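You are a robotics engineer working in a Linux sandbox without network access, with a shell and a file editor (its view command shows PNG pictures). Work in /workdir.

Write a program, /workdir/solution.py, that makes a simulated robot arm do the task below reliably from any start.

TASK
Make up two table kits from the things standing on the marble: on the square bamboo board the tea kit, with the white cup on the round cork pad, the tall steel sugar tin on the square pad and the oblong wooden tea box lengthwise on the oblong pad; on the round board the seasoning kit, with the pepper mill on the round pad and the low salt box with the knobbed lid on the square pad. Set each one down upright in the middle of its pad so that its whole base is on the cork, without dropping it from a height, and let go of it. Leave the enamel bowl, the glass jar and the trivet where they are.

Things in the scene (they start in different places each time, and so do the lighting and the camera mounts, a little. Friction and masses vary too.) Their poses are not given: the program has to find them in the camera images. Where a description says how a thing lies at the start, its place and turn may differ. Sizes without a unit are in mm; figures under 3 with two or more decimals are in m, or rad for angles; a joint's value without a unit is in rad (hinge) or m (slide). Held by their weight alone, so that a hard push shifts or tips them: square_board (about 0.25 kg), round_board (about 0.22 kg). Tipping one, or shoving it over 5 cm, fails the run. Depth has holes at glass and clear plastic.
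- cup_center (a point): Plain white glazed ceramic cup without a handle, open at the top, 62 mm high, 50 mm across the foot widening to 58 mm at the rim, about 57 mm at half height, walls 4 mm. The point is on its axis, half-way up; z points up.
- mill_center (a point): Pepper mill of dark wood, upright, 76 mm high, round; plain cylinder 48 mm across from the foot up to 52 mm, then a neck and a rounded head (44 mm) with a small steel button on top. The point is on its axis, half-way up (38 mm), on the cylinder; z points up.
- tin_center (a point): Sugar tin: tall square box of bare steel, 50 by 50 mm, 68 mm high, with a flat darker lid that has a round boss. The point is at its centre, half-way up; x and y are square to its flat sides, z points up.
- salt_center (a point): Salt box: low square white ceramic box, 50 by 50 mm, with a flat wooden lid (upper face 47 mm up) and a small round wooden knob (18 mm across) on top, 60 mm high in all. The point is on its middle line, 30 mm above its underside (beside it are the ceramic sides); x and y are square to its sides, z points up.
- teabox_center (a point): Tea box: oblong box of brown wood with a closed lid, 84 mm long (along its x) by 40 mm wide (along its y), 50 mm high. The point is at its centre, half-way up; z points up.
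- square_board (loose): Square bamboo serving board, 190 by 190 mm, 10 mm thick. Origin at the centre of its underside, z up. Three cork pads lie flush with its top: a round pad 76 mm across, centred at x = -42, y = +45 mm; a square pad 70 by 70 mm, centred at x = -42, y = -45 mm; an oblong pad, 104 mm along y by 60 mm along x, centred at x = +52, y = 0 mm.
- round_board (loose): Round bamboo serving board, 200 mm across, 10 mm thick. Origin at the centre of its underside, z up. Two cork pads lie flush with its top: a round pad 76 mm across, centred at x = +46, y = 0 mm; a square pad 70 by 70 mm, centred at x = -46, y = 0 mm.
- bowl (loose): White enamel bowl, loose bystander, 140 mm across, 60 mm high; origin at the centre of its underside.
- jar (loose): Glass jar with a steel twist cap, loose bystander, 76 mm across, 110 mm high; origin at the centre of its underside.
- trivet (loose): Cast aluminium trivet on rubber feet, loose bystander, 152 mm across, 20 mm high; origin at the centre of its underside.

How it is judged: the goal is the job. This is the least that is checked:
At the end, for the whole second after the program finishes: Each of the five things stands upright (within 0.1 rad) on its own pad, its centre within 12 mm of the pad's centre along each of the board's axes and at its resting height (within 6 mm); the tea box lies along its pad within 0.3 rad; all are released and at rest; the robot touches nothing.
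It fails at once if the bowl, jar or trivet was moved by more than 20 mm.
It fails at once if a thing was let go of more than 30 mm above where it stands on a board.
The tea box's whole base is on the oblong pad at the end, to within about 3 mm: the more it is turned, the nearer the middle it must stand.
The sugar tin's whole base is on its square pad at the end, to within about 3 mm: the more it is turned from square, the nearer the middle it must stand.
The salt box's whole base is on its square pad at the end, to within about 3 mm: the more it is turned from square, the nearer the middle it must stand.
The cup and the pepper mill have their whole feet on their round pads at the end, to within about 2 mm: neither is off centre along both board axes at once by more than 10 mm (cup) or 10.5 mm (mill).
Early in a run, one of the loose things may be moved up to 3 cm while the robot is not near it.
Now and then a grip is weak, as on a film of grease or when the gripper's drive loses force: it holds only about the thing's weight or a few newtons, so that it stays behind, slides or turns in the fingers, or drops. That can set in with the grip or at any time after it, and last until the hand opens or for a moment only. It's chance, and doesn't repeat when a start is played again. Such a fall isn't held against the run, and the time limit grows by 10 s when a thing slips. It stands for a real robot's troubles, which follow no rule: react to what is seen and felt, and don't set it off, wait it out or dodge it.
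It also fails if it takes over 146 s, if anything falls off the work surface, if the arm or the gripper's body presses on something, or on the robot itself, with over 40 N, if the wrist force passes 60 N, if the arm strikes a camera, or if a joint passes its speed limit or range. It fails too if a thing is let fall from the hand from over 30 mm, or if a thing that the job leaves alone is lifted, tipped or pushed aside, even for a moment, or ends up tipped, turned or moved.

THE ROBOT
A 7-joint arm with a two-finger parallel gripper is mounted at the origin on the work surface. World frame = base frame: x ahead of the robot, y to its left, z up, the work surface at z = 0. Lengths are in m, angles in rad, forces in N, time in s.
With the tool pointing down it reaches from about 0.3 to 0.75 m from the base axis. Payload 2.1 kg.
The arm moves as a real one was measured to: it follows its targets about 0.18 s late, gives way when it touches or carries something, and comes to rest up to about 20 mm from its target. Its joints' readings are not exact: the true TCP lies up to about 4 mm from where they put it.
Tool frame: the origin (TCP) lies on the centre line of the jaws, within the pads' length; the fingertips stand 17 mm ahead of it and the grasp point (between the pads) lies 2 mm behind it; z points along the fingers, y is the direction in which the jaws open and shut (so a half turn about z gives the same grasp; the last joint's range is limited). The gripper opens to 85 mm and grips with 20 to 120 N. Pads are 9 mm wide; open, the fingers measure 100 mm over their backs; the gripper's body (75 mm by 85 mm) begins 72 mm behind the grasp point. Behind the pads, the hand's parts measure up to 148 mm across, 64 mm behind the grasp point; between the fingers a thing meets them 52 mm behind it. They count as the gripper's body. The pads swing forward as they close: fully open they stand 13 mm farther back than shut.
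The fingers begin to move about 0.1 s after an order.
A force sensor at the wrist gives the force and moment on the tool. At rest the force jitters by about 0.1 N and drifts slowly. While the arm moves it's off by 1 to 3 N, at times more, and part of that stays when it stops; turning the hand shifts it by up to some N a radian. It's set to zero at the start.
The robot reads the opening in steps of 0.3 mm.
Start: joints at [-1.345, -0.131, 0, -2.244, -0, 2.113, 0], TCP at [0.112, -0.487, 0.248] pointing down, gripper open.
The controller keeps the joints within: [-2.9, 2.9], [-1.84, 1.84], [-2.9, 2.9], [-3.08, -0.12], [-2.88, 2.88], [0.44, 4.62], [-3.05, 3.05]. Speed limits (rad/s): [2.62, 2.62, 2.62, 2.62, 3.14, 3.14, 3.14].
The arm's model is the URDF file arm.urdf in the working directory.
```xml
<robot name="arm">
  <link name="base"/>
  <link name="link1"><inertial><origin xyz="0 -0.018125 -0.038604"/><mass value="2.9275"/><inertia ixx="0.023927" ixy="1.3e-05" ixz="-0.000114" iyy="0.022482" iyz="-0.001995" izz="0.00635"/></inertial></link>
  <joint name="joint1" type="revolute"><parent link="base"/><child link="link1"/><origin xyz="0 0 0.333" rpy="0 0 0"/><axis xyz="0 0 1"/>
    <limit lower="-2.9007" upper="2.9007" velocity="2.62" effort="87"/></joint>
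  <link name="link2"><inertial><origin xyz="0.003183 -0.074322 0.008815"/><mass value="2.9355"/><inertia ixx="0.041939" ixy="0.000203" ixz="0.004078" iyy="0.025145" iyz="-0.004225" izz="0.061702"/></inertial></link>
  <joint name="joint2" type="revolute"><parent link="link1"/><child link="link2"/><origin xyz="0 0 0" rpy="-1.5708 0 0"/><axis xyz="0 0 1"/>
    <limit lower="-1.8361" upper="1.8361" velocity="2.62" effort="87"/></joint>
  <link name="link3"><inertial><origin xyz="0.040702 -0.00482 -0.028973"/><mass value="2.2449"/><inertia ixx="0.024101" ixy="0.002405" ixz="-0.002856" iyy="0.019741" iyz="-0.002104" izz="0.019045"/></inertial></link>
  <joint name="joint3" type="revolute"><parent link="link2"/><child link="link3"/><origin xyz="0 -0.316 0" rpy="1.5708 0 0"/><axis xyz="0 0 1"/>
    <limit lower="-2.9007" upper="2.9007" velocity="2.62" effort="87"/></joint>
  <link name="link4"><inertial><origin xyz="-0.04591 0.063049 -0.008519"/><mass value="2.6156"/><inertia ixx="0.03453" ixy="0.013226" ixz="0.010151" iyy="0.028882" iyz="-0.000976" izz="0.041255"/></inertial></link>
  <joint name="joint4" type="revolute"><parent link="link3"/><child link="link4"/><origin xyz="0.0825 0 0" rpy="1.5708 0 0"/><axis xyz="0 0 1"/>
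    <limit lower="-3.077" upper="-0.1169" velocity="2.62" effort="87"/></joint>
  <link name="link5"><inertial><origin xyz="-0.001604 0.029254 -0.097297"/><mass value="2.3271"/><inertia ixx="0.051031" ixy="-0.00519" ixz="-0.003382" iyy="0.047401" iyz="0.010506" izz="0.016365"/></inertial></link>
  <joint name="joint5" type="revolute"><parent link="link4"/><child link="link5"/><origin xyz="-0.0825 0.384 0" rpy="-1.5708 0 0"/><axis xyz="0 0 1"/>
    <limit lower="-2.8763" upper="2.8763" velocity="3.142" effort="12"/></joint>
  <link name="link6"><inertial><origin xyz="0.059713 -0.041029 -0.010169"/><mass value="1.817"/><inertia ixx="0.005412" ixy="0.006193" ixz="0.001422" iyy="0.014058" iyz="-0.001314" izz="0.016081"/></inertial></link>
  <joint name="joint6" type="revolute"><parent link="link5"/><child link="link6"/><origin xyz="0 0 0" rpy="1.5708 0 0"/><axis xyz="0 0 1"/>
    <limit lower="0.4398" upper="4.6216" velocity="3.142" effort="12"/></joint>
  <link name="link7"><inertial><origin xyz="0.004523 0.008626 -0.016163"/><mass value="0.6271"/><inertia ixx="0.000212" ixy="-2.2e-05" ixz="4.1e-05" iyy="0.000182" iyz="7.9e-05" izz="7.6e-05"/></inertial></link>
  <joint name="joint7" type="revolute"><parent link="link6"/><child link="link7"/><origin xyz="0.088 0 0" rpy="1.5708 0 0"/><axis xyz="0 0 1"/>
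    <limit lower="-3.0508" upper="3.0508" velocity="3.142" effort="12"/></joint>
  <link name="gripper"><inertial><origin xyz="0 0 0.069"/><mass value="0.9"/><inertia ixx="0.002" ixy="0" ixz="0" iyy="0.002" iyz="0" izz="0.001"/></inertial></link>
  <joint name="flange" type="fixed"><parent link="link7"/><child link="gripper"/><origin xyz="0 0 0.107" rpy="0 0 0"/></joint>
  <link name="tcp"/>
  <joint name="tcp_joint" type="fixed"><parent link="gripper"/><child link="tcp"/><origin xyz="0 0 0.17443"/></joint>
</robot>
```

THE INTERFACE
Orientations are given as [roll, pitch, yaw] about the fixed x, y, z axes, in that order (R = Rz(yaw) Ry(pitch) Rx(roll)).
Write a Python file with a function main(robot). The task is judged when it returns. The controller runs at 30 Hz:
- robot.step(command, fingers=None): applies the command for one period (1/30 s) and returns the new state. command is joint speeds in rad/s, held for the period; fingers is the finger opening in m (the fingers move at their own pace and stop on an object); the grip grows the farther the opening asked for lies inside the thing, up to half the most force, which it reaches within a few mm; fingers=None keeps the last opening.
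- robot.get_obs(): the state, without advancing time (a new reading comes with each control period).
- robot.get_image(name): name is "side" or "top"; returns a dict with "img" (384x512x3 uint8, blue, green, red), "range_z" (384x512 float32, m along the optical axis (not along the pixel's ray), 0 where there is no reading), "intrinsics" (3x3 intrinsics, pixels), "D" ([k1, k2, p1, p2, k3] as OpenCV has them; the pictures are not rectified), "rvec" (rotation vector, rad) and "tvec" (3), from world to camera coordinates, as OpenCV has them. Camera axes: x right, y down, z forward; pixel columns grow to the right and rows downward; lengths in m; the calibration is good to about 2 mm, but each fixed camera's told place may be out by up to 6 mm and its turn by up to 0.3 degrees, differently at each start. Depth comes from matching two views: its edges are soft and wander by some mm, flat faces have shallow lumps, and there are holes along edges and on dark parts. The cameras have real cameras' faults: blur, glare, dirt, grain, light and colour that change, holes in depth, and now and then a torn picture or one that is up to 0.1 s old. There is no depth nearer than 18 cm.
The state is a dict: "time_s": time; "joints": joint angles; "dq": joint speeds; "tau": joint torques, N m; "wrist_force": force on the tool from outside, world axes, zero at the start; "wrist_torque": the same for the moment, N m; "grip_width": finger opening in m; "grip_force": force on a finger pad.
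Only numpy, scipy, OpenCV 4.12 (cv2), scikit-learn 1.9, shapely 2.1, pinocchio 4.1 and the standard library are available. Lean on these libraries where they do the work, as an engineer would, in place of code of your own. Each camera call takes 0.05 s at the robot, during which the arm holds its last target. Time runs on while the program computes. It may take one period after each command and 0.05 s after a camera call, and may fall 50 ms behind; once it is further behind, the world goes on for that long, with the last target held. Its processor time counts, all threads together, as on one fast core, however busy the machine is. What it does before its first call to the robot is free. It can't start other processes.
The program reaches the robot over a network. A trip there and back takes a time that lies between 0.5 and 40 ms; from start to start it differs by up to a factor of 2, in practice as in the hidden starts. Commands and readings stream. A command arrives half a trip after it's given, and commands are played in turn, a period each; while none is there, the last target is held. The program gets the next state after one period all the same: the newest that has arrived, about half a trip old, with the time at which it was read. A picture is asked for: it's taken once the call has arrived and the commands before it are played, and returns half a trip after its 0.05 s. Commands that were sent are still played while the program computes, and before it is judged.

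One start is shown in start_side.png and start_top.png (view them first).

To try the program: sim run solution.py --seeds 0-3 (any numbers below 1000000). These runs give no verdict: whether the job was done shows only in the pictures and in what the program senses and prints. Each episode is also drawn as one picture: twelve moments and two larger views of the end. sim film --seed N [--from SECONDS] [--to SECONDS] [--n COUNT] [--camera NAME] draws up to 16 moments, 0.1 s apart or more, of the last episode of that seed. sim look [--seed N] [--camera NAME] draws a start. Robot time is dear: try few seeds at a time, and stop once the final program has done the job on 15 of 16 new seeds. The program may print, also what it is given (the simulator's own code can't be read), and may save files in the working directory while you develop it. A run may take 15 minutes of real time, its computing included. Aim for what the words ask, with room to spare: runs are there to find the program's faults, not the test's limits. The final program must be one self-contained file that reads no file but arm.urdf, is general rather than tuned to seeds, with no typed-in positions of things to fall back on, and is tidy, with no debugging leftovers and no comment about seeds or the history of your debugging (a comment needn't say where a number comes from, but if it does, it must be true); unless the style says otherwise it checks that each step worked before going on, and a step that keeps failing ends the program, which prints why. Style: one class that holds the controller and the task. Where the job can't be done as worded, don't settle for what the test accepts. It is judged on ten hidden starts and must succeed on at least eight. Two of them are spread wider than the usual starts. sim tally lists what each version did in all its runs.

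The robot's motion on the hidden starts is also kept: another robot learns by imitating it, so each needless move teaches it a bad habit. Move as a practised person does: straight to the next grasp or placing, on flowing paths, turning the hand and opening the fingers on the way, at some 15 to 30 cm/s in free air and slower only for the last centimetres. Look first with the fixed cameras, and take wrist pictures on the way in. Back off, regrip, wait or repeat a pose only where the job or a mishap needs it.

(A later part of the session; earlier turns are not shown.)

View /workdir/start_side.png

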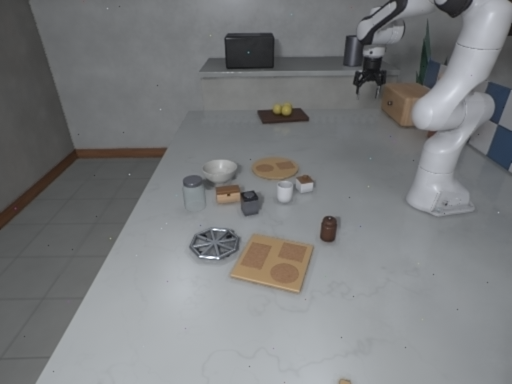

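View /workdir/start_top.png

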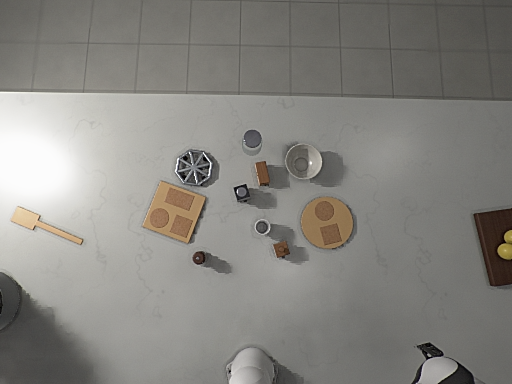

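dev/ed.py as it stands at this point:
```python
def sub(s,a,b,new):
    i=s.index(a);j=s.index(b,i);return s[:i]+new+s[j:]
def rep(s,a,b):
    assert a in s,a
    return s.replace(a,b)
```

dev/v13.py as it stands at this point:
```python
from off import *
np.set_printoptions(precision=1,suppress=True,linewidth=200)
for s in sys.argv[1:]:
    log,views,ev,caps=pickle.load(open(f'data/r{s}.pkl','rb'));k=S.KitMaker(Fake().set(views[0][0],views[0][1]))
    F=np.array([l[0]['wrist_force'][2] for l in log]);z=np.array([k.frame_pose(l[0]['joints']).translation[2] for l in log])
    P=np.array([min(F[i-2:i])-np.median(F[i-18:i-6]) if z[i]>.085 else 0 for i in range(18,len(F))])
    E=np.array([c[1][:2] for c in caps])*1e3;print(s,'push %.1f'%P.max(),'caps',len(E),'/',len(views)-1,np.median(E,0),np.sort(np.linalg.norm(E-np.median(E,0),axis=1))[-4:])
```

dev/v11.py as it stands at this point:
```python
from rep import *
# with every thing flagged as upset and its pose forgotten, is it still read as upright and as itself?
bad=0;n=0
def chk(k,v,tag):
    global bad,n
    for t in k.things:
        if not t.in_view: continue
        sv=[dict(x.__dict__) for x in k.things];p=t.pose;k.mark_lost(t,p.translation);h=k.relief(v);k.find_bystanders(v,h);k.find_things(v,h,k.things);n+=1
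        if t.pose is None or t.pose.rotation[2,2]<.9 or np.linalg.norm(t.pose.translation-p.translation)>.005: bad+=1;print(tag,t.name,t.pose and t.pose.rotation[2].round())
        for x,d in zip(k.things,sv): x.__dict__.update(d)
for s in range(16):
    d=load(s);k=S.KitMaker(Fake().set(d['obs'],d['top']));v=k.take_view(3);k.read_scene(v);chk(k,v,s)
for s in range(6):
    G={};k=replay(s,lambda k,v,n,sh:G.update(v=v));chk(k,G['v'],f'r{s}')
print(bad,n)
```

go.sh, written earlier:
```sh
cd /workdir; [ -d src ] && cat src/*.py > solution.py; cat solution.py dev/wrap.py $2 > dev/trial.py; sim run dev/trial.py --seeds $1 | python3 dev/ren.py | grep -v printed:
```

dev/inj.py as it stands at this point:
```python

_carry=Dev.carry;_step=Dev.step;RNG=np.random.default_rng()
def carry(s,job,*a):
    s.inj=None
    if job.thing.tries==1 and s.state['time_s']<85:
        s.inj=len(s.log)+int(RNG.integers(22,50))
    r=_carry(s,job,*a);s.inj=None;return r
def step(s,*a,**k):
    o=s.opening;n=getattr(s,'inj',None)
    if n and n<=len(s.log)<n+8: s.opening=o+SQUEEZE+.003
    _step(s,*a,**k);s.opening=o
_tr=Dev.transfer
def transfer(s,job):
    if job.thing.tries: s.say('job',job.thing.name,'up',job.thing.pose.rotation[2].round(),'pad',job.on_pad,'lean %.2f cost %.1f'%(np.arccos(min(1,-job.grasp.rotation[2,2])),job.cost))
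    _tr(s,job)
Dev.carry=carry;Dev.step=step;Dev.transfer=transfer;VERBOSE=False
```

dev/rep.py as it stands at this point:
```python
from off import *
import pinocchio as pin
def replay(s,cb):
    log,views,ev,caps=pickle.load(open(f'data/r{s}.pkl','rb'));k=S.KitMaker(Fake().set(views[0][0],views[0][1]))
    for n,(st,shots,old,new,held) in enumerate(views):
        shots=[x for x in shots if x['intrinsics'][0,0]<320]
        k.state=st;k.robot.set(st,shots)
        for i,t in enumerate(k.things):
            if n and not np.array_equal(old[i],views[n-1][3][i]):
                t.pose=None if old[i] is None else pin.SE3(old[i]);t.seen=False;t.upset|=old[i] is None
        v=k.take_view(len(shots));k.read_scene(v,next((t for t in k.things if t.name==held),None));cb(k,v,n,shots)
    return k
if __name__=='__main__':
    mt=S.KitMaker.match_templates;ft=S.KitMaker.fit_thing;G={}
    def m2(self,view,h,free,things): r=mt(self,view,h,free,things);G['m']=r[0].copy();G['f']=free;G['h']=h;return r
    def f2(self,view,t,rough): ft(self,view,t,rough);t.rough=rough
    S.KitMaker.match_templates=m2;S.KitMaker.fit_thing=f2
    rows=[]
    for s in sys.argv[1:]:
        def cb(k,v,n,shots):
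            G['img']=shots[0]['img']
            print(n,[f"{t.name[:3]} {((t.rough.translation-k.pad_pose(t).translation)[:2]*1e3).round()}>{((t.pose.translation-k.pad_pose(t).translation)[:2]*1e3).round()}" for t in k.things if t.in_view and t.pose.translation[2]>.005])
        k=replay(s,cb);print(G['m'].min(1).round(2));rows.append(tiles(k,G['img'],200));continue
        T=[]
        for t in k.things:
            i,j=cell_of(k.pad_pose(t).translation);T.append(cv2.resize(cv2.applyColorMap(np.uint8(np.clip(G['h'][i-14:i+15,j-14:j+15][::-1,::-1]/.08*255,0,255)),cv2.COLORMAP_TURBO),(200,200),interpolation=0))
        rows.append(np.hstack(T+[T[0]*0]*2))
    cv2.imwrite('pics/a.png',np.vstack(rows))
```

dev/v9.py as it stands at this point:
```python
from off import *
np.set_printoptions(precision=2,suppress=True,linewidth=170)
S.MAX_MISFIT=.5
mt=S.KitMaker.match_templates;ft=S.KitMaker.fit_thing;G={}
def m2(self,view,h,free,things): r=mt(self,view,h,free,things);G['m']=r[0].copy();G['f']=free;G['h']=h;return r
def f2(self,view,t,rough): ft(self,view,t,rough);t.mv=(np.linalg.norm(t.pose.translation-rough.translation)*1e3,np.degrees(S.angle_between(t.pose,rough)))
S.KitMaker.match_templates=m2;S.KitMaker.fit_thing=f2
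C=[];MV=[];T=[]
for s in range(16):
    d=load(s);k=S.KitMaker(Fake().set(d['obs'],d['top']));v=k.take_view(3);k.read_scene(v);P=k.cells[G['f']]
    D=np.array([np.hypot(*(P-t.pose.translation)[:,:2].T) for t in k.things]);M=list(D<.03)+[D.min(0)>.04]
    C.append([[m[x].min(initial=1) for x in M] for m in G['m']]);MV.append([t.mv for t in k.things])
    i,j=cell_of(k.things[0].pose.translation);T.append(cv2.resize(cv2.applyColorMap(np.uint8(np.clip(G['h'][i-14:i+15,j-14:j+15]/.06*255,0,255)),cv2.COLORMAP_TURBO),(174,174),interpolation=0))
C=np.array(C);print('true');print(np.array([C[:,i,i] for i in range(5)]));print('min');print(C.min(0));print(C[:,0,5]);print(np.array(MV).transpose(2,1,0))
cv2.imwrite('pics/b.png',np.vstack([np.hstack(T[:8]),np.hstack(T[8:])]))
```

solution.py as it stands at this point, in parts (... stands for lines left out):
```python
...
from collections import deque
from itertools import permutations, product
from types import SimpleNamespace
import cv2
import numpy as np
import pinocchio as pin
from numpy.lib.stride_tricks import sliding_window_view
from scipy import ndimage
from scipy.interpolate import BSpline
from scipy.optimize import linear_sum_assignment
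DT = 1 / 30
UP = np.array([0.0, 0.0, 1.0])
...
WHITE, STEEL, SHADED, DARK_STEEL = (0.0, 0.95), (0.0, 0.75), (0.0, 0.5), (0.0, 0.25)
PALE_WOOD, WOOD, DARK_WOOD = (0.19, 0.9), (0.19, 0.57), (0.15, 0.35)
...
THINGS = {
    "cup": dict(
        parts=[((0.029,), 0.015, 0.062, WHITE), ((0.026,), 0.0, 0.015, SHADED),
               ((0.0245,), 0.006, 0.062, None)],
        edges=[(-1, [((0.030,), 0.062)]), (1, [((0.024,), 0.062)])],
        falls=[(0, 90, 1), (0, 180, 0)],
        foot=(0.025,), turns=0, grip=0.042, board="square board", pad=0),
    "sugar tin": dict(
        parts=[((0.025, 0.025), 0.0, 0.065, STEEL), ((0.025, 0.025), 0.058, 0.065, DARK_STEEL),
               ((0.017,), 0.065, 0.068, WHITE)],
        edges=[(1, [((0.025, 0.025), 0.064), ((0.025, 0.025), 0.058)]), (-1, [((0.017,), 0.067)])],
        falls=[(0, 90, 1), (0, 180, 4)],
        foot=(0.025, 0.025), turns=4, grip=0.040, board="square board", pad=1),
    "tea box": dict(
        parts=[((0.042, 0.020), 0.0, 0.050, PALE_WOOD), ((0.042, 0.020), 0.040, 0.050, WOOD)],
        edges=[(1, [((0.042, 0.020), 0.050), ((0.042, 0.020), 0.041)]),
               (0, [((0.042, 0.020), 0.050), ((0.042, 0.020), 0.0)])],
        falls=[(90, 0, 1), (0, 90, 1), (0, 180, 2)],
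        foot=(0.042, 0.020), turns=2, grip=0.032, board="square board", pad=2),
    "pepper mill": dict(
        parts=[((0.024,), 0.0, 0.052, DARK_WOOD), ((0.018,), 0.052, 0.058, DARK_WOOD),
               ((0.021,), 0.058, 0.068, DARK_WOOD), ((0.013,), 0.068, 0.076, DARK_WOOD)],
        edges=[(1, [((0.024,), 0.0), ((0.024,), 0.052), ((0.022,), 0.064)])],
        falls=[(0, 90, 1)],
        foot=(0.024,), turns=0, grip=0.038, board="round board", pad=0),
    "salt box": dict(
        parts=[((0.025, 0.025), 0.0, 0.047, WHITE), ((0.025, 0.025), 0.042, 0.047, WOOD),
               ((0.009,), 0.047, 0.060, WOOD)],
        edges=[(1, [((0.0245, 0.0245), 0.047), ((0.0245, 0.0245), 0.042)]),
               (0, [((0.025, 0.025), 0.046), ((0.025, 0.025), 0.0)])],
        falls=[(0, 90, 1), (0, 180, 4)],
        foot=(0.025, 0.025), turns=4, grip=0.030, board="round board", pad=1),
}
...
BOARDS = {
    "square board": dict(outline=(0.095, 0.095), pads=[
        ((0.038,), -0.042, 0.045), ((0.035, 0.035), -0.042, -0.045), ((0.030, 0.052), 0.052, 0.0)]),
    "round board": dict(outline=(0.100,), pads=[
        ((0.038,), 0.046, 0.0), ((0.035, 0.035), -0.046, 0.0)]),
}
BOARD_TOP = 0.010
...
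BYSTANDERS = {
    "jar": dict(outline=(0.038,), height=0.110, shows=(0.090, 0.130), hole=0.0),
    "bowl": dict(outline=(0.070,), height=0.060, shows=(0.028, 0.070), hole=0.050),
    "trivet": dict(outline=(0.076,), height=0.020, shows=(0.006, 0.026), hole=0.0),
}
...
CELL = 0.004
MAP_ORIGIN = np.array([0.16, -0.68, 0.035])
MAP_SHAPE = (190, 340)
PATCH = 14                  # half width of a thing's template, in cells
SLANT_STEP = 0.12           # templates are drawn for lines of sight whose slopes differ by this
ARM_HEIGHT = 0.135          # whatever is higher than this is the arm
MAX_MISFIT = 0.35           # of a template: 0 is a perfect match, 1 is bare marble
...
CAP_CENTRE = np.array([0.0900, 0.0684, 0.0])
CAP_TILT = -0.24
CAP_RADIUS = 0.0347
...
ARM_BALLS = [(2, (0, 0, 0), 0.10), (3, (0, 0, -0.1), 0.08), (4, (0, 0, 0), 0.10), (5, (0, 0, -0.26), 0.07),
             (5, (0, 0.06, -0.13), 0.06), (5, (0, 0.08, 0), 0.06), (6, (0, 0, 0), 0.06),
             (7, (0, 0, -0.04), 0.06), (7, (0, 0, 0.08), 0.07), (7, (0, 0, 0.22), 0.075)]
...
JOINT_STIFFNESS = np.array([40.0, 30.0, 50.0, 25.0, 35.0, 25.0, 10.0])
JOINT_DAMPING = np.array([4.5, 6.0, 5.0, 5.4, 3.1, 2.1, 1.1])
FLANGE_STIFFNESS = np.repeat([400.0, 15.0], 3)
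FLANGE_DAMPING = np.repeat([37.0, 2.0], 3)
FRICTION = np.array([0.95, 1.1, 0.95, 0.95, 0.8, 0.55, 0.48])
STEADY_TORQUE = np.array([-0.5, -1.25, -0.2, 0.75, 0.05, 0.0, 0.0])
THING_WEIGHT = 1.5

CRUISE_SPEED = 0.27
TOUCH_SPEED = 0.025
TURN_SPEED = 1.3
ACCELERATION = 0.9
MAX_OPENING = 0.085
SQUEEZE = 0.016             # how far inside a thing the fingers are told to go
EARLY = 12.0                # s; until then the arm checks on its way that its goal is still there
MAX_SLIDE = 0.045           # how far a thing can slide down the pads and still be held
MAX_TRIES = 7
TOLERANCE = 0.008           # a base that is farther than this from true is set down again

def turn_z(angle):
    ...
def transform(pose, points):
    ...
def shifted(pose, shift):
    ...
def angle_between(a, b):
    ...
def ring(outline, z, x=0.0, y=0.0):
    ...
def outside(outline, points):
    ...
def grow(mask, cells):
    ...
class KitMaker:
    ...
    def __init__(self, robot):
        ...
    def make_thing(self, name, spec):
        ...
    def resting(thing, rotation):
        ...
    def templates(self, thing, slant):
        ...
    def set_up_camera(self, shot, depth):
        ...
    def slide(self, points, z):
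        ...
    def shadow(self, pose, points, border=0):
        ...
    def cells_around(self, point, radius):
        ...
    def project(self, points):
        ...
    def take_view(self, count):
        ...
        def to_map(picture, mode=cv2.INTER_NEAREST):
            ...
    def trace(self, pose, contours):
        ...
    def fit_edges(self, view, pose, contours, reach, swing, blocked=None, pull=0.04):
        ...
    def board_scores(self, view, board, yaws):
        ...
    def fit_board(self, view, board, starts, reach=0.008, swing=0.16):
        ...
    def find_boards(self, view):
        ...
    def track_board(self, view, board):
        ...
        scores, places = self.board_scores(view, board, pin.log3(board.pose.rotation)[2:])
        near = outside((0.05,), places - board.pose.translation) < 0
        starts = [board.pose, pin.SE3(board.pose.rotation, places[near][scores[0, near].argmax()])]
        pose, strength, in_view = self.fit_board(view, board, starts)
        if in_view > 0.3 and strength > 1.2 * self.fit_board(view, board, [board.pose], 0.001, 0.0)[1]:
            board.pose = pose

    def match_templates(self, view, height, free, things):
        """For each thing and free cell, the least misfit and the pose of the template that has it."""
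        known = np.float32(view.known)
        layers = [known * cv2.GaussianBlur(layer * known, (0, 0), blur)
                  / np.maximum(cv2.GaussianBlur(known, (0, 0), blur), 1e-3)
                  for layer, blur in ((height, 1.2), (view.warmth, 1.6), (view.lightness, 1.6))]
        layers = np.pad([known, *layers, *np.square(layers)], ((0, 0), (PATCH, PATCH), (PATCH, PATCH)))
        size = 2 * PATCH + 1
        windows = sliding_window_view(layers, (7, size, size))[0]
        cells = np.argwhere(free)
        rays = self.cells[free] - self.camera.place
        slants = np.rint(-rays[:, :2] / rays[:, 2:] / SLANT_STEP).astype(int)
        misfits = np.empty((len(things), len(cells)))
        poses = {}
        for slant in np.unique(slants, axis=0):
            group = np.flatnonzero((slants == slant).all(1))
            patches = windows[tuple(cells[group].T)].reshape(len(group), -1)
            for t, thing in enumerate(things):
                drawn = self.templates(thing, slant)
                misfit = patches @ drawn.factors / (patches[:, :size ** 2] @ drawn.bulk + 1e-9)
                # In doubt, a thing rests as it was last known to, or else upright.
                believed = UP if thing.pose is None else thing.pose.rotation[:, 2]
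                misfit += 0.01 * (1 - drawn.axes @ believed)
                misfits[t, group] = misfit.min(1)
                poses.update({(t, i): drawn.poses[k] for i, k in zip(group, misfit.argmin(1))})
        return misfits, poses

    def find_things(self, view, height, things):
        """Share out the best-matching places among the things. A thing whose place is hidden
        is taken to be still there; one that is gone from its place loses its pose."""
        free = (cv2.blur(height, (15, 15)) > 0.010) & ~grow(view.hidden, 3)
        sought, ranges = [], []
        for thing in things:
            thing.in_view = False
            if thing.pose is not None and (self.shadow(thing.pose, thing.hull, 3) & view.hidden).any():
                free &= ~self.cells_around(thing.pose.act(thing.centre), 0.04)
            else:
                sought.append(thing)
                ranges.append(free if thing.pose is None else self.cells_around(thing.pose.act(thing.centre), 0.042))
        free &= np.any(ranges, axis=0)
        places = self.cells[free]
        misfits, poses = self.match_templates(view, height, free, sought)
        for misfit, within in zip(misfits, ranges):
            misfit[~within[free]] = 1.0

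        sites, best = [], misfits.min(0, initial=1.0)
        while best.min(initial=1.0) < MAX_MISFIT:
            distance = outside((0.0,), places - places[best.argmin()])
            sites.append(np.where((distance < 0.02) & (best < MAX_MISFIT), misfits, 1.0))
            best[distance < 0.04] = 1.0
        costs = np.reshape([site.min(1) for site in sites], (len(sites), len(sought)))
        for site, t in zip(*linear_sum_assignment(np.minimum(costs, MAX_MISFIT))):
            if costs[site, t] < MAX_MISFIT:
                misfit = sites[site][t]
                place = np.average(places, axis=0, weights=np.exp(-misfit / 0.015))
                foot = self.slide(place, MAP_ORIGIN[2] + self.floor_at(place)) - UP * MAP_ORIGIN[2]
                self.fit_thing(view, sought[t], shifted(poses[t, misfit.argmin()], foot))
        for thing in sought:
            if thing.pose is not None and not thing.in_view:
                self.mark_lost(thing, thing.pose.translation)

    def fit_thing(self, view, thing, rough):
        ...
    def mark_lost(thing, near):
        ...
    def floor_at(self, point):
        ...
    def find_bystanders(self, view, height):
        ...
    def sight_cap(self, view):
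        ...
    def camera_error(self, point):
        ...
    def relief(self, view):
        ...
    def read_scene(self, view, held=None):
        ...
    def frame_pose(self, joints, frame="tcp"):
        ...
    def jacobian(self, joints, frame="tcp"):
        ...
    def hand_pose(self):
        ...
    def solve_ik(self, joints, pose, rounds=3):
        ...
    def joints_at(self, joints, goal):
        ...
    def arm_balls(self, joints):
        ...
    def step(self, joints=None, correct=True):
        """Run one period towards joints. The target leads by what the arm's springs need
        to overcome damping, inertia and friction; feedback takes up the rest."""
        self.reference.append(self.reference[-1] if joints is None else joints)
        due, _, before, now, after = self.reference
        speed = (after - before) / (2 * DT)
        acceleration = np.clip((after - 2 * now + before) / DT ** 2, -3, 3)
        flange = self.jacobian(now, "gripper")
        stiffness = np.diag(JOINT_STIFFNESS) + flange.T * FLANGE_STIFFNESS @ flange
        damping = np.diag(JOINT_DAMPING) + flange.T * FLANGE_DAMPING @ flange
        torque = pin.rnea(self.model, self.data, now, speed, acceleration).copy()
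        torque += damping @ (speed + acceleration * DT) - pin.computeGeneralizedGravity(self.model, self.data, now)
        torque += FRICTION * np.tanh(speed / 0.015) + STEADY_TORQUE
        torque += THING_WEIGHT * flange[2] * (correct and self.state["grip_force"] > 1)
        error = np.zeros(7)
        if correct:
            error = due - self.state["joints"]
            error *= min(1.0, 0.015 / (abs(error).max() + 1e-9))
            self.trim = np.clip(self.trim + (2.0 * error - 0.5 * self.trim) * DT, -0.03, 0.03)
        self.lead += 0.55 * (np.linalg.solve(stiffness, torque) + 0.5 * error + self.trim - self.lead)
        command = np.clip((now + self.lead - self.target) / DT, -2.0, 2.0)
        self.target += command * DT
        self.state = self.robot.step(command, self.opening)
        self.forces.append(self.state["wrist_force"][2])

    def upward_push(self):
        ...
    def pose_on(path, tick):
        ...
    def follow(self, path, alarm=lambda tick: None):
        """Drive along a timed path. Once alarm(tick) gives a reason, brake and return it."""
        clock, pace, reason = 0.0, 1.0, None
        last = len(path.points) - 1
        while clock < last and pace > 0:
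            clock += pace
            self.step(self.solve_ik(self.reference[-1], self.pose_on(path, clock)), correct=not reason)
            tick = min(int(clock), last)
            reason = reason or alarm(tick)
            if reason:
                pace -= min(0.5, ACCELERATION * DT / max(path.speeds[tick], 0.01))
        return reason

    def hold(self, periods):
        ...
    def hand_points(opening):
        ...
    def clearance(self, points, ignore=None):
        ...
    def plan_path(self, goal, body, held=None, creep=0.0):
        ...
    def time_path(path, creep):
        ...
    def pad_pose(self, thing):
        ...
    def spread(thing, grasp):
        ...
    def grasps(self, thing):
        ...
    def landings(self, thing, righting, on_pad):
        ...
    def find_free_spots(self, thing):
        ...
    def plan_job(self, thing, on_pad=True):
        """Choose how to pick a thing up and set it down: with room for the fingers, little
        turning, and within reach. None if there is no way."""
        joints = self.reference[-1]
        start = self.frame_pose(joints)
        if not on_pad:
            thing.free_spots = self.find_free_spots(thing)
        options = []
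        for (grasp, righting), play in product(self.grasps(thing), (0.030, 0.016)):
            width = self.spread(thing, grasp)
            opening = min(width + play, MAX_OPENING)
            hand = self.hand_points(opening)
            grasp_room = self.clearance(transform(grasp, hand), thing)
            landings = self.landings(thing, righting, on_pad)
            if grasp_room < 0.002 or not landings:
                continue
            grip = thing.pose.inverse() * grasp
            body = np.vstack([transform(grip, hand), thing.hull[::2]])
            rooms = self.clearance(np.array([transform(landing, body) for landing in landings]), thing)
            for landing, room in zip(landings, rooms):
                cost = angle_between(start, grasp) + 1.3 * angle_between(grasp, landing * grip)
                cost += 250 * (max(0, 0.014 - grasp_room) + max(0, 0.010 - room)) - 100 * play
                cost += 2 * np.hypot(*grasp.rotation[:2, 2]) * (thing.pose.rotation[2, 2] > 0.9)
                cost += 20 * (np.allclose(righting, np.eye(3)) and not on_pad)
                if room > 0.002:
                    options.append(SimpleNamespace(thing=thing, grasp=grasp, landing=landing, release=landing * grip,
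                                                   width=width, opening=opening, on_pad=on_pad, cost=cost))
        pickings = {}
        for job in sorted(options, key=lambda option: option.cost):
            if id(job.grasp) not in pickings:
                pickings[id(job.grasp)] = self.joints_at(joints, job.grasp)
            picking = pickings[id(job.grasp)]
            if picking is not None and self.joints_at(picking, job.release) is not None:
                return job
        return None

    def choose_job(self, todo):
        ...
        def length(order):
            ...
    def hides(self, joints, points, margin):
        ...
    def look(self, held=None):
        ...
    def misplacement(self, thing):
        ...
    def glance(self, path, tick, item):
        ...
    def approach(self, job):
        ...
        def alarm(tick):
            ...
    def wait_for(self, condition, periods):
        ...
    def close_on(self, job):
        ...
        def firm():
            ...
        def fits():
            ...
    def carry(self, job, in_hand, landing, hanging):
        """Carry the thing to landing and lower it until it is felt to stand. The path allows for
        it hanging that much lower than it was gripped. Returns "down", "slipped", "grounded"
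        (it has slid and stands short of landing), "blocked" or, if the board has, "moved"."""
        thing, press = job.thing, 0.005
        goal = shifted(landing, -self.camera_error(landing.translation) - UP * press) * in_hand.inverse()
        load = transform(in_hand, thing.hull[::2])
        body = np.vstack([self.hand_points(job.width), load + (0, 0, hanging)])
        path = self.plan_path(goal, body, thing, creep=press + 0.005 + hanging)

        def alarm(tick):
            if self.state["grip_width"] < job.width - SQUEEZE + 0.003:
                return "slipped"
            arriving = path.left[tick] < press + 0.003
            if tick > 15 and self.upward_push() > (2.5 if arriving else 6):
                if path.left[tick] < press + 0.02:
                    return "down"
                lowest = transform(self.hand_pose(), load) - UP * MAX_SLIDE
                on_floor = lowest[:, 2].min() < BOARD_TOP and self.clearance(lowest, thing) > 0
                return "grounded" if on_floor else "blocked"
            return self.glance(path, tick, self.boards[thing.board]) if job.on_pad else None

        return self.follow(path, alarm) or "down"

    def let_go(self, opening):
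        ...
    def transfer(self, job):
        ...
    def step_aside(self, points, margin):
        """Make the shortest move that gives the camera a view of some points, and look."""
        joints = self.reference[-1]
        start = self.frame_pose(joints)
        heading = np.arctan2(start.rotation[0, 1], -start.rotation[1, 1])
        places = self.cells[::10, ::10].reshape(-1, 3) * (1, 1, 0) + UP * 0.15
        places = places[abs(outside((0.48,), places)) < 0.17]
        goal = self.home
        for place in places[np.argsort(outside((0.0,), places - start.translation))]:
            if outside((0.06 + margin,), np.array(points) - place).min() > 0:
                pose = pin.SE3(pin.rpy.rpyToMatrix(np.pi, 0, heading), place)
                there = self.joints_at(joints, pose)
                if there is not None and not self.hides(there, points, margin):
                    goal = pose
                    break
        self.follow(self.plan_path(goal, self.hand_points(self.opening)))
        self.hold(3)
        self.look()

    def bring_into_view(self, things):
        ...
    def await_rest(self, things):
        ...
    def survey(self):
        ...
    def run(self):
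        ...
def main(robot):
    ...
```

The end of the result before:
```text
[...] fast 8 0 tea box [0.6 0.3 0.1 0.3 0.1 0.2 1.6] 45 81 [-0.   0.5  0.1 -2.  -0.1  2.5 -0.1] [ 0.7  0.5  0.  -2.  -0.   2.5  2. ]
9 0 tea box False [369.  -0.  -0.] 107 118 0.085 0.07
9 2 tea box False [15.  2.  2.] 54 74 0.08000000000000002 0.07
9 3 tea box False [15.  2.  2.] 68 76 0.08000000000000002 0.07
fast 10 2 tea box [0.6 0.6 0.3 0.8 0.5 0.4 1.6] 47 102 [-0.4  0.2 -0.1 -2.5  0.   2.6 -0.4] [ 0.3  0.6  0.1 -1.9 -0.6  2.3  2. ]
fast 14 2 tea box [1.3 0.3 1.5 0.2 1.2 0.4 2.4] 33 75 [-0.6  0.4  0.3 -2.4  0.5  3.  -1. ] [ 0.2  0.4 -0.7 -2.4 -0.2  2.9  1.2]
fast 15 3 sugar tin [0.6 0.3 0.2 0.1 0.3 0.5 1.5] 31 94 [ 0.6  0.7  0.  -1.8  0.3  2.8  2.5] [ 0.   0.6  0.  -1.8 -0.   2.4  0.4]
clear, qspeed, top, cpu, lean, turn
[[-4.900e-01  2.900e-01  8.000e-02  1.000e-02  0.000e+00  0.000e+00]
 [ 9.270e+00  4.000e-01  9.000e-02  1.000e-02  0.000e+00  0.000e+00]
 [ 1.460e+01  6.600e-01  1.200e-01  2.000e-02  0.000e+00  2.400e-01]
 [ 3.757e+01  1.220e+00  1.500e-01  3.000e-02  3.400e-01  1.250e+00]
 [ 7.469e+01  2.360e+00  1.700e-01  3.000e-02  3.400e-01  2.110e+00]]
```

```bash
cd /workdir; python3 - <<'E'
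import sys;sys.path.insert(0,'dev')
from ed import *
s=open('solution.py').read()
s=rep(s,"cost += 2 * np.hypot","cost += 4 * np.hypot")
s=rep(s,"""            self.step(self.solve_ik(self.reference[-1], self.pose_on(path, clock)), correct=not reason)
""","""            joints = self.reference[-1]
            change = self.solve_ik(joints, self.pose_on(path, clock)) - joints
            excess = max(1.0, abs(change).max() / (0.85 * JOINT_SPEED * DT))
            clock -= pace * (1 - 1 / excess) * 0.9
            self.step(joints + change / excess, correct=not reason)
""")
s=rep(s,"/ DT, -2.0, 2.0)","/ DT, -JOINT_SPEED, JOINT_SPEED)");s=rep(s,"TURN_SPEED = 1.3\n","TURN_SPEED = 1.3\nJOINT_SPEED = 2.0\n")
open('solution.py','w').write(s)
t=open('dev/inj.py').read()
t=rep(t,"s.inj=len(s.log)+int(RNG.integers(22,50))","s.kind=['behind','slide','drop'][RNG.integers(3)];s.inj=len(s.log)+int(RNG.integers(22,50) if s.kind!='behind' else 3);s.say('inject',s.kind,job.thing.name);s.o=None")
t=rep(t,"    if n and n<=len(s.log)<n+8: s.opening=o+SQUEEZE+.003\n","""    if n and s.kind=='slide' and n-15<=len(s.log):
        if s.o is None: s.o=s.state['grip_width']-.002;s.low=0
        s.low+=s.state['grip_force']<1.5 or s.low>0
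        if s.low<1: s.o+=.00012 if s.state['grip_force']>6 else .00003;s.opening=s.o
    elif n and n<=len(s.log)<n+(8 if s.kind=='drop' else 13): s.opening=o+SQUEEZE+.003
""");open('dev/inj.py','w').write(t)
E
bash dev/go.sh 13 | grep -v drawn; bash dev/go.sh 17-19 dev/inj.py | grep -v -e ': slipped' -e drawn
```

```text
seed 13: ran (33.02 s, 0.68 s of it while the program computed)
  peaks (forces smoothed over 0.04 s; joint_speed as a share of its limit): {'wrist_N': 14.02, 'joint_speed': 0.4}
    4.47 MOVED salt box [ 14.5 -20.3   0. ] 0.03
    9.81   placed tea box [-1.4 -1.7] mis 2.6
    15.61   placed sugar tin [ 1.6 -0.2] mis 3.0
    20.81   placed cup [1.9 2.7] mis 3.3
    29.41   placed pepper mill [-0.4  1.5] mis 1.5
    31.49   placed salt box [-1.1 -2.1] mis 3.1
    DONE [3.6, 3.2, 2.0, 1.5, 3.1] [1, 1, 1, 1, 1]
1 run
seed 17: ran (65.93 s, 4.22 s of it while the program computed)
  peaks (forces smoothed over 0.04 s; joint_speed as a share of its limit): {'wrist_N': 9.74, 'joint_speed': 0.55}
    3.90 MOVED pepper mill [15.6 15.7  0. ] 0.0
    3.90 inject behind tea box
    4.92   tea box slipped err [-156.5 -468.4   65.7] ang 1.165 push 1.2 minforce 0.0
    7.45 FOUND tea box [ 0.436 -0.098 -0.   ] up [0. 0. 1.]
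    7.88 job tea box up [0. 0. 1.] pad True lean 0.00 cost -1.3
    16.80   placed tea box [-1.5  1.9] mis 2.8
    16.80 inject drop sugar tin
    18.75   sugar tin slipped err [  5.5 -77.3  46. ] ang 0.075 push 0.2 minforce 0.0
    18.98 FOUND sugar tin [ 0.474  0.204 -0.   ] up [0. 0. 1.]
    21.50 FOUND sugar tin [ 0.473  0.204 -0.   ] up [0. 0. 1.]
    21.82 job sugar tin up [0. 0. 1.] pad True lean 0.00 cost -1.3
    29.54   placed sugar tin [0.7 1.1] mis 2.1
    29.54 inject drop pepper mill
    31.68   pepper mill slipped err [ 37.7 133.8  97.2] ang 0.004 push 0.9 minforce 0.0
    33.88 FOUND pepper mill [ 0.632 -0.35   0.024] up [-1.  0.  0.]
    36.58 inject slide salt box
    39.08   salt box down err [-0.1 -1.2 -0.2] ang 0.003 push 2.2 minforce 0.1
    39.42 job pepper mill up [-1.  0.  0.] pad True lean 0.75 cost 1.6
    43.14   placed salt box [-0.5  0.6] mis 0.9
    51.28   placed pepper mill [2.6 7.9] mis 8.3
    51.28 inject behind cup
    54.20   cup blocked err [ 5.9 -8.3 78.6] ang 0.011 push -0.2 minforce 0.0
    54.20 inject slide cup
    56.53   cup down err [ 0.6  1.  26.9] ang 0.002 push 7.2 minforce 11.2
    58.75 LOST cup
    58.75 LOST sugar tin
    60.24 FOUND sugar tin [0.466 0.463 0.01 ] up [0. 0. 1.]
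    STOPPED cannot find the cup
seed 18: ran (118.45 s, 5.13 s of it while the program computed)
  peaks (forces smoothed over 0.04 s; joint_speed as a share of its limit): {'wrist_N': 15.32, 'joint_speed': 0.65}
    2.54 glance salt box 2 True left 0.18 None [16.  -1.3  0. ]
    4.21 inject drop salt box
    6.62   salt box slipped err [ -1.3 -10.2  37.1] ang 0.017 push 0.1 minforce 0.0
    6.85 FOUND salt box [ 0.486  0.243 -0.   ] up [0. 0. 1.]
    7.34 FOUND salt box [ 0.466  0.239 -0.   ] up [0. 0. 1.]
    7.61 job salt box up [0. 0. 1.] pad True lean 0.00 cost -2.4
    11.68   salt box down err [ 0.3  1.4 -0.1] ang 0.004 push 3.3 minforce 14.1
    14.26 inject slide cup
    17.39   cup down err [ 3.8  0.9 21.4] ang 0.008 push 9.0 minforce 0.2
    17.62   placed salt box [-2.2  0.9] mis 2.7
    20.64   placed cup [3.5 7.6] mis 8.4
    20.64 inject drop tea box
    22.99   tea box slipped err [ 0.6 49.3 73.4] ang 0.022 push -0.6 minforce 0.0
    25.51 FOUND tea box [ 0.558 -0.196 -0.   ] up [0. 0. 1.]
    25.93 job tea box up [0. 0. 1.] pad True lean 0.00 cost -2.9
    34.45   placed tea box [-0.7 -0. ] mis 2.3
    34.45 inject behind pepper mill
    35.65   pepper mill slipped err [  70.4 -346.    36.3] ang 0.005 push 0.4 minforce 0.0
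    38.23 FOUND pepper mill [ 0.632 -0.038 -0.   ] up [0. 0. 1.]
    38.54 job pepper mill up [0. 0. 1.] pad True lean 0.00 cost -3.0
    47.57   placed pepper mill [-3.6 -6.7] mis 7.6
    47.57 inject drop sugar tin
    50.12   sugar tin slipped err [ 63.3 147.2  88.4] ang 0.226 push -0.3 minforce 0.0
    52.27 FOUND sugar tin [ 0.582 -0.181  0.025] up [-1.  0.  0.]
    52.75 job pepper mill up [0. 0. 1.] pad True lean 0.00 cost -2.8
    57.13 MOVED tea box [ 20.  -10.2  20. ] 3.12
    59.23 job sugar tin up [-1.  0.  0.] pad False lean 0.00 cost 18.2
    63.32   placed pepper mill [ 1.3 -1.1] mis 1.7
    67.46   placed sugar tin [ 92.5 265.6] mis inf
    67.70 job sugar tin up [-1.  0.  0.] pad True lean 0.75 cost -0.0
    74.98 job tea box up [0. 1. 0.] pad False lean 0.00 cost 19.7
    81.03   placed sugar tin [-0.1  2.2] mis 2.5
    84.44   placed tea box [  0.  224.3] mis inf
    84.74 job tea box up [0. 1. 0.] pad False lean 0.55 cost -0.4
    97.53   placed tea box [-2.0e-01  2.3e+02] mis inf
    97.83 job tea box up [-1.  0.  0.] pad False lean 0.55 cost 2.1
    109.61   placed tea box [-21.  235.8] mis 209.8
    109.87 job tea box up [0. 0. 1.] pad True lean 0.00 cost -1.1
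    116.69   placed tea box [-0.2  3.4] mis 3.8
    DONE [7.4, 2.6, 3.8, 1.7, 2.6] [1, 3, 6, 3, 2]
seed 19: ran (50.38 s, 2.28 s of it while the program computed)
  peaks (forces smoothed over 0.04 s; joint_speed as a share of its limit): {'wrist_N': 11.2, 'joint_speed': 0.55}
    2.93 glance tea box 2 True left 0.17 moved [-20.4 -21.    0. ]
    3.31 job tea box up [0. 0. 1.] pad True lean 0.35 cost 1.6
    11.73   placed tea box [1.3 0.8] mis 1.8
    11.73 inject slide salt box
    14.13   salt box slipped err [  45.6 -158.4   65.9] ang 0.176 push -0.4 minforce 0.0
    16.67 FOUND salt box [0.542 0.28  0.025] up [-1.  0.  0.]
    17.01 job salt box up [-1.  0.  0.] pad True lean 0.55 cost 0.3
    27.99   placed salt box [ 0.  -0.5] mis 0.5
    27.99 inject slide sugar tin
    29.02   sugar tin slipped err [214.3 292.6  56.7] ang 0.338 push 0.4 minforce 0.0
    31.52 FOUND sugar tin [ 0.684  0.052 -0.   ] up [0. 0. 1.]
    31.88 job sugar tin up [0. 0. 1.] pad True lean 0.00 cost -2.5
    40.32   placed sugar tin [6.9 0. ] mis 7.0
    40.32 inject drop cup
    42.25   cup slipped err [ 2.1  0.5 13.5] ang 0.002 push 0.5 minforce 0.0
    46.06 MOVED salt box [3.3 2.1 0. ] 0.17
    STOPPED cannot find the cup
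3 run
```

```bash
cd /workdir; python3 dev/v13.py 17 18 19; python3 dev/at.py 17,51.28:cup,58.75:cup,60.24:cup 19,46.06:cup,31.52:tin,40.32:tin 18,38.23:pepper,47.57:pepper,20.64:cup; python3 - <<'E'
import pickle,numpy as np
np.set_printoptions(precision=2,suppress=True)
for s in (19,):
    for p,e in pickle.load(open(f'data/r{s}.pkl','rb'))[3]: print(p,e[:2]*1e3)
E
```

View /workdir/pics/a.png

```text
17 push 7.8 caps 27 / 28 [-4.4  3.5] [1.5 1.9 2.  2.7]
18 push 3.4 caps 44 / 49 [-0.2 -0.8] [1.9 2.3 2.3 2.7]
19 push 2.7 caps 16 / 20 [2.2 3. ] [1.5 1.6 1.7 1.8]
17 51.28 cup {'sugar tin': 1.0, 'tea box': 1.0, 'pepper mill': 1.0, 'salt box': 1.0}
17 58.75 cup {'cup': 0.56, 'sugar tin': 0.226, 'tea box': 0.225, 'pepper mill': 0.485, 'salt box': 0.57}
17 60.24 cup {'cup': 0.344, 'sugar tin': 0.183, 'tea box': 0.199, 'pepper mill': 0.476, 'salt box': 0.56}
19 31.52 tin {'cup': 1.0, 'sugar tin': 0.032, 'tea box': 0.52, 'pepper mill': 0.323}
19 40.32 tin {'sugar tin': 0.044, 'tea box': 0.446, 'salt box': 0.358}
[ 0.55 -0.15  0.36] [3. 3.]
[ 0.66 -0.1   0.38] [2.25 3.75]
[0.55 0.27 0.46] [1.1 3.4]
[0.44 0.4  0.5 ] [1.46 1.9 ]
[0.44 0.4  0.5 ] [1.46 1.69]
[0.57 0.07 0.33] [1.94 2.3 ]
[0.69 0.05 0.39] [2.01 3.62]
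[0.66 0.02 0.46] [2.8  2.38]
[0.6 0.2 0.5] [1.84 2.83]
[0.6 0.2 0.5] [1.84 2.83]
[0.68 0.05 0.39] [2.14 3.68]
[ 0.45 -0.27  0.4 ] [3.83 3.77]
[0.48 0.01 0.39] [2.97 2.96]
[ 0.49 -0.19  0.41] [3.48 3.92]
[ 0.32 -0.24  0.5 ] [3.66 2.58]
[ 0.28 -0.28  0.5 ] [3.88 3.08]
Traceback (most recent call last):
  File "/workdir/dev/at.py", line 22, in <module>
    replay(s,cb)
    ~~~~~~^^^^^^
  File "/workdir/dev/rep.py", line 11, in replay
    v=k.take_view(len(shots));k.read_scene(v,next((t for t in k.things if t.name==held),None));cb(k,v,n,shots)
                                                                                               ~~^^^^^^^^^^^^^
  File "/workdir/dev/at.py", line 12, in cb
    c=k.project(p[None])[0];z=5.;out=320;M=np.array([[z,0,out/2-z*c[0]],[0,z,out/2-z*c[1]]])
                ~^^^^^^
TypeError: 'NoneType' object is not subscriptable
```

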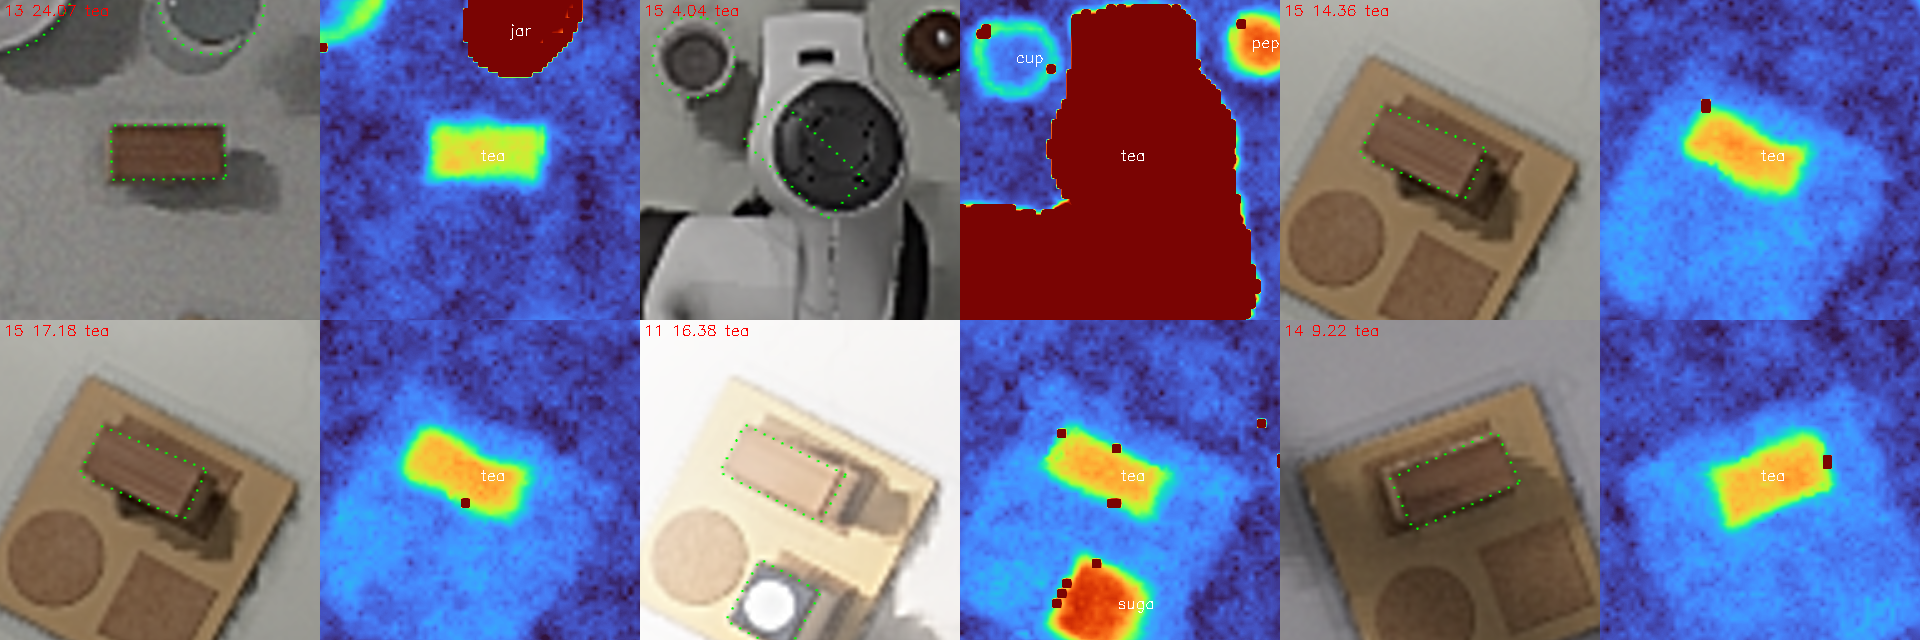

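```bash
cd /workdir; sed -i 's/t.upset|=old\[i\] is None/&;t.last_place=k.hand_pose().translation*[1,1,0]/' dev/rep.py; python3 dev/at.py 17,58.75:cup,60.24:cup 19,46.06:cup,31.52:tin,40.32:tin 18,38.23:pepper,47.57:pepper,20.64:cup >/dev/null; python3 - <<'E'
import pickle,cv2,numpy as np
a=cv2.imread('pics/a.png');a[-320:,-640:]=cv2.resize(pickle.load(open('data/r19.pkl','rb'))[1][-1][1][0]['img'][110:366],(640,320));cv2.imwrite('pics/a.png',a)
E
```

View /workdir/pics/a.png

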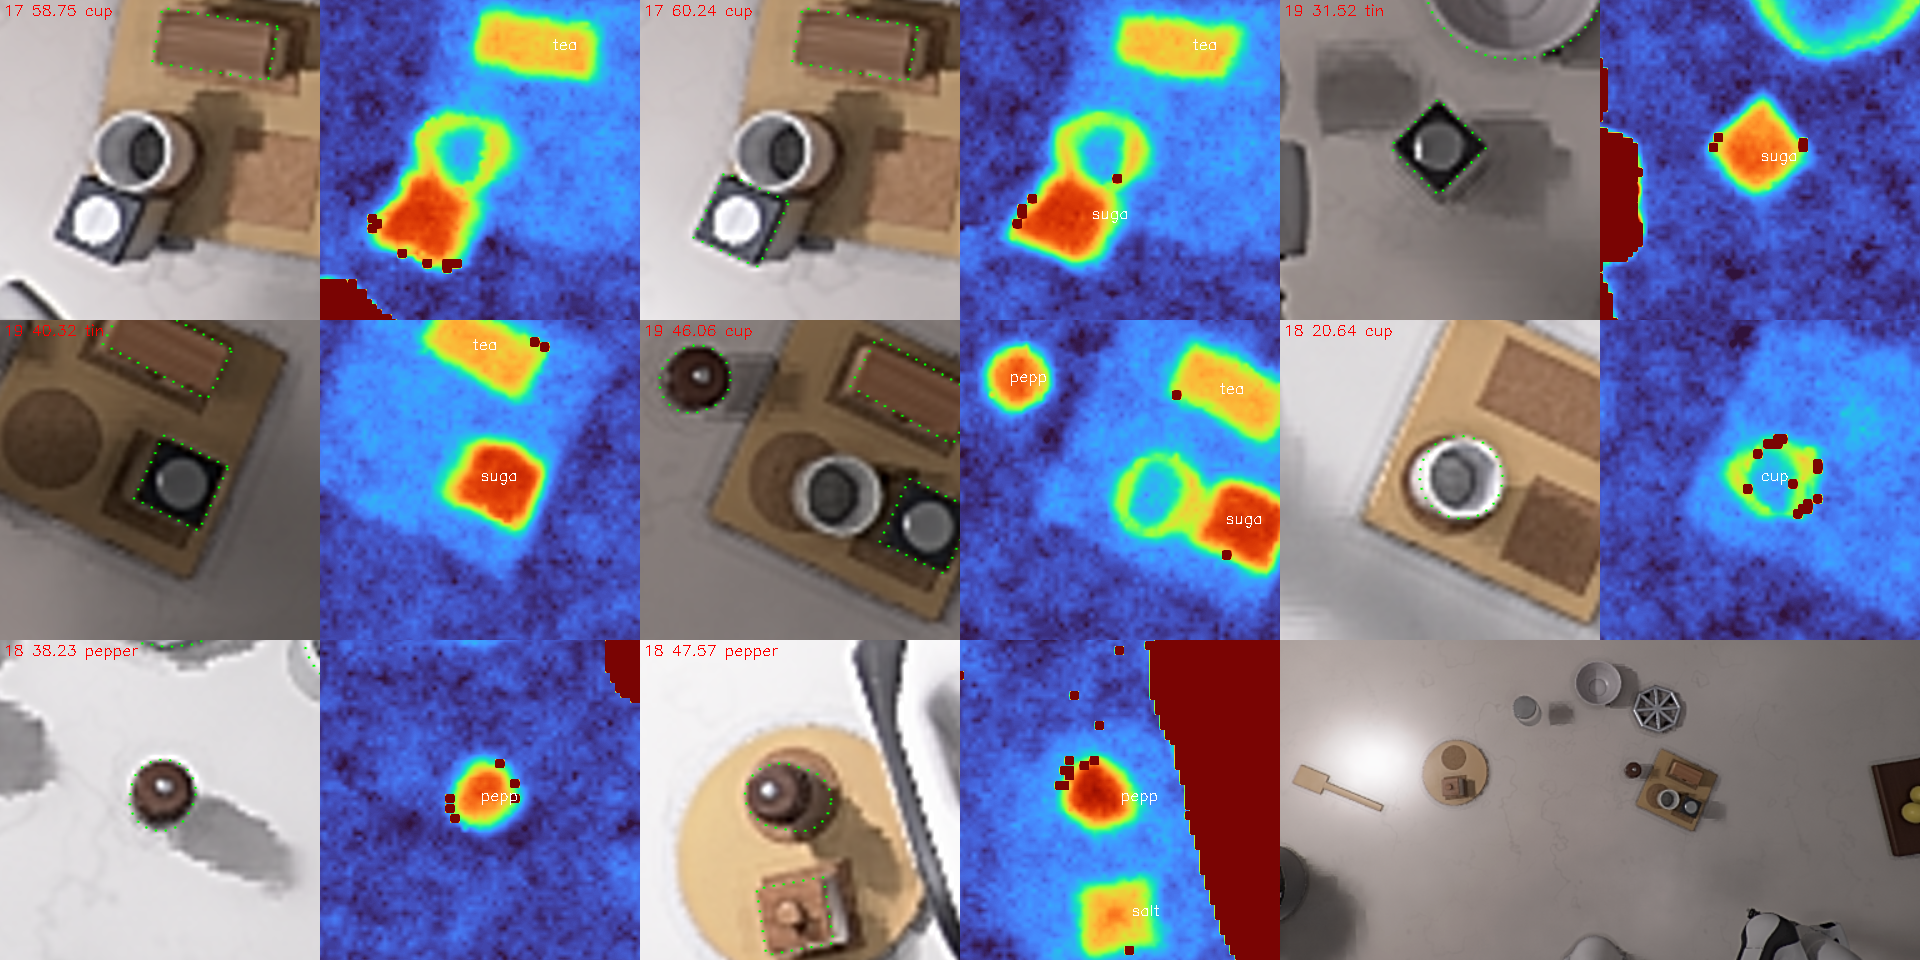

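```bash
cd /workdir; python3 - <<'E'
import sys;sys.path.insert(0,'dev')
from ed import *
s=open('solution.py').read()
s=rep(s,"def match_templates(self, view, height, free, things):","def match_templates(self, view, height, known, free, things):")
s=rep(s,"known = np.float32(view.known)","known = np.float32(known)")
s=sub(s,"    def find_things","        for misfit, within in zip",'''    def find_things(self, view, height, things):
        """A thing whose place is hidden is taken to be still there; one that is gone from its
        place loses its pose. A second pass, blind to what is found, tells touching things apart."""
        for thing in things:
            thing.in_view = False
        sought = [thing for thing in things
                  if thing.pose is None or not view.hidden[self.shadow(thing.pose, thing.hull, 3)].any()]
        for _ in range(2):
            if sought:
                self.share_out(view, height, sought)
                sought = [thing for thing in sought if not thing.in_view]
        for thing in sought:
            if thing.pose is not None:
                self.mark_lost(thing, thing.pose.translation)

    def share_out(self, view, height, sought):
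        """Share out the best-matching places among the things sought."""
        taken = np.zeros(MAP_SHAPE, bool)
        for other in self.things:
            if other.pose is not None and all(other is not thing for thing in sought):
                taken |= self.shadow(other.pose, other.hull, 2)
        ranges = [~taken if thing.pose is None else self.cells_around(thing.pose.act(thing.centre), 0.042)
                  for thing in sought]
        free = (cv2.blur(height * ~taken, (15, 15)) > 0.010) & ~grow(view.hidden | taken, 2) & np.any(ranges, axis=0)
        places = self.cells[free]
        misfits, poses = self.match_templates(view, height, view.known & ~taken, free, sought)
''')
s=rep(s,"        body = np.vstack([self.hand_points(job.width), load + (0, 0, hanging)])","        body = np.vstack([self.hand_points(job.width), load, load - goal.rotation[2] * max(hanging, 0.02)])")
s=rep(s,"""The path allows for
        it hanging that much lower than it was gripped. Returns""","""It may be hanging
        that much lower than it was gripped. Returns""")
open('solution.py','w').write(s)
E
sed -i 's/m2(self,view,h,free,things): r=mt(self,view,h,free/m2(self,view,h,kn,free,things): r=mt(self,view,h,kn,free/' dev/at.py dev/rep.py dev/v9.py
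cat > dev/v16.py <<'E'
from rep import *
np.set_printoptions(precision=1,suppress=True,linewidth=200)
for s in (17,19):
    k=replay(s,lambda *a:0);print(s,[(t.name,t.pose and (t.pose.translation*1e3).round(),t.pose and round(t.pose.rotation[2,2])) for t in k.things[:2]])
for s in sys.argv[1:]:
    log,views,*_=pickle.load(open(f'data/r{s}.pkl','rb'));T=np.array([l[0]['time_s'] for l in log]);G={};R={}
    def cb(k,v,n,sh):
        if n and views[n-1][4]: G[views[n-1][4]]=n;R[views[n-1][4]]=[]
        for t in k.things:
            if t.in_view and t.name in R: R[t.name].append(t.pose.translation-k.pad_pose(t).translation)
    k=replay(s,cb)
    for name,n in G.items():
        if not R[name] or not .004<np.linalg.norm(np.median(R[name],0))<.015: continue
        i=np.searchsorted(T,views[n][0]['time_s'])-1;H=k.frame_pose(log[i][0]['joints']);f=lambda e:(H.rotation.T@(e*[1,1,0]))[:2]*1e3
        j=np.searchsorted(T,views[n-1][0]['time_s']);P=k.frame_pose(log[j][0]['joints'])
        print(s,name[:4],n,'err(tool xy)',f(np.median(R[name],0)),'ctl',f(H.translation-k.frame_pose(log[i][1]).translation),'pick ctl',(P.rotation.T@(P.translation-k.frame_pose(log[j][1]).translation))*1e3,'w',np.array([log[x][0]['grip_width'] for x in (j+5,i-20)])*1e3,'r %.2f'%np.hypot(*P.translation[:2]),'turn %.1f'%S.angle_between(P,H))
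E
python3 dev/v16.py 4 5 11 12 13 14 15 16 19; python3 dev/v11.py
```

```text
17 [('cup', array([515., 444.,  10.]), 1), ('sugar tin', array([465., 463.,  10.]), 1)]
19 [('cup', array([ 476., -206.,   10.]), 1), ('sugar tin', array([ 454., -268.,   10.]), 1)]
4 cup 6 err(tool xy) [ 6.4 -3.5] ctl [-0.3 -1.3] pick ctl [ 0.5 -0.1 -1.3] w [54.7 54.7] r 0.54 turn 0.0
5 cup 6 err(tool xy) [ 1.9 -4. ] ctl [0.5 1.1] pick ctl [ 0.6 -0.5 -0.7] w [55.3 55.3] r 0.62 turn 0.0
11 tea  4 err(tool xy) [ 2.5 -6.5] ctl [ 1.3 -0.6] pick ctl [-0.3 -0.6 -1.8] w [38.2 39.3] r 0.62 turn 1.5
14 tea  2 err(tool xy) [1.4 4.6] ctl [0.6 0.1] pick ctl [-0.3 -1.3 -1.3] w [38.2 38.2] r 0.60 turn 0.6
19 suga 14 err(tool xy) [ 5.9 -3.4] ctl [1.6 0.1] pick ctl [-0.1 -0.7 -1. ] w [48.8 48.8] r 0.68 turn 0.4
0 110
```

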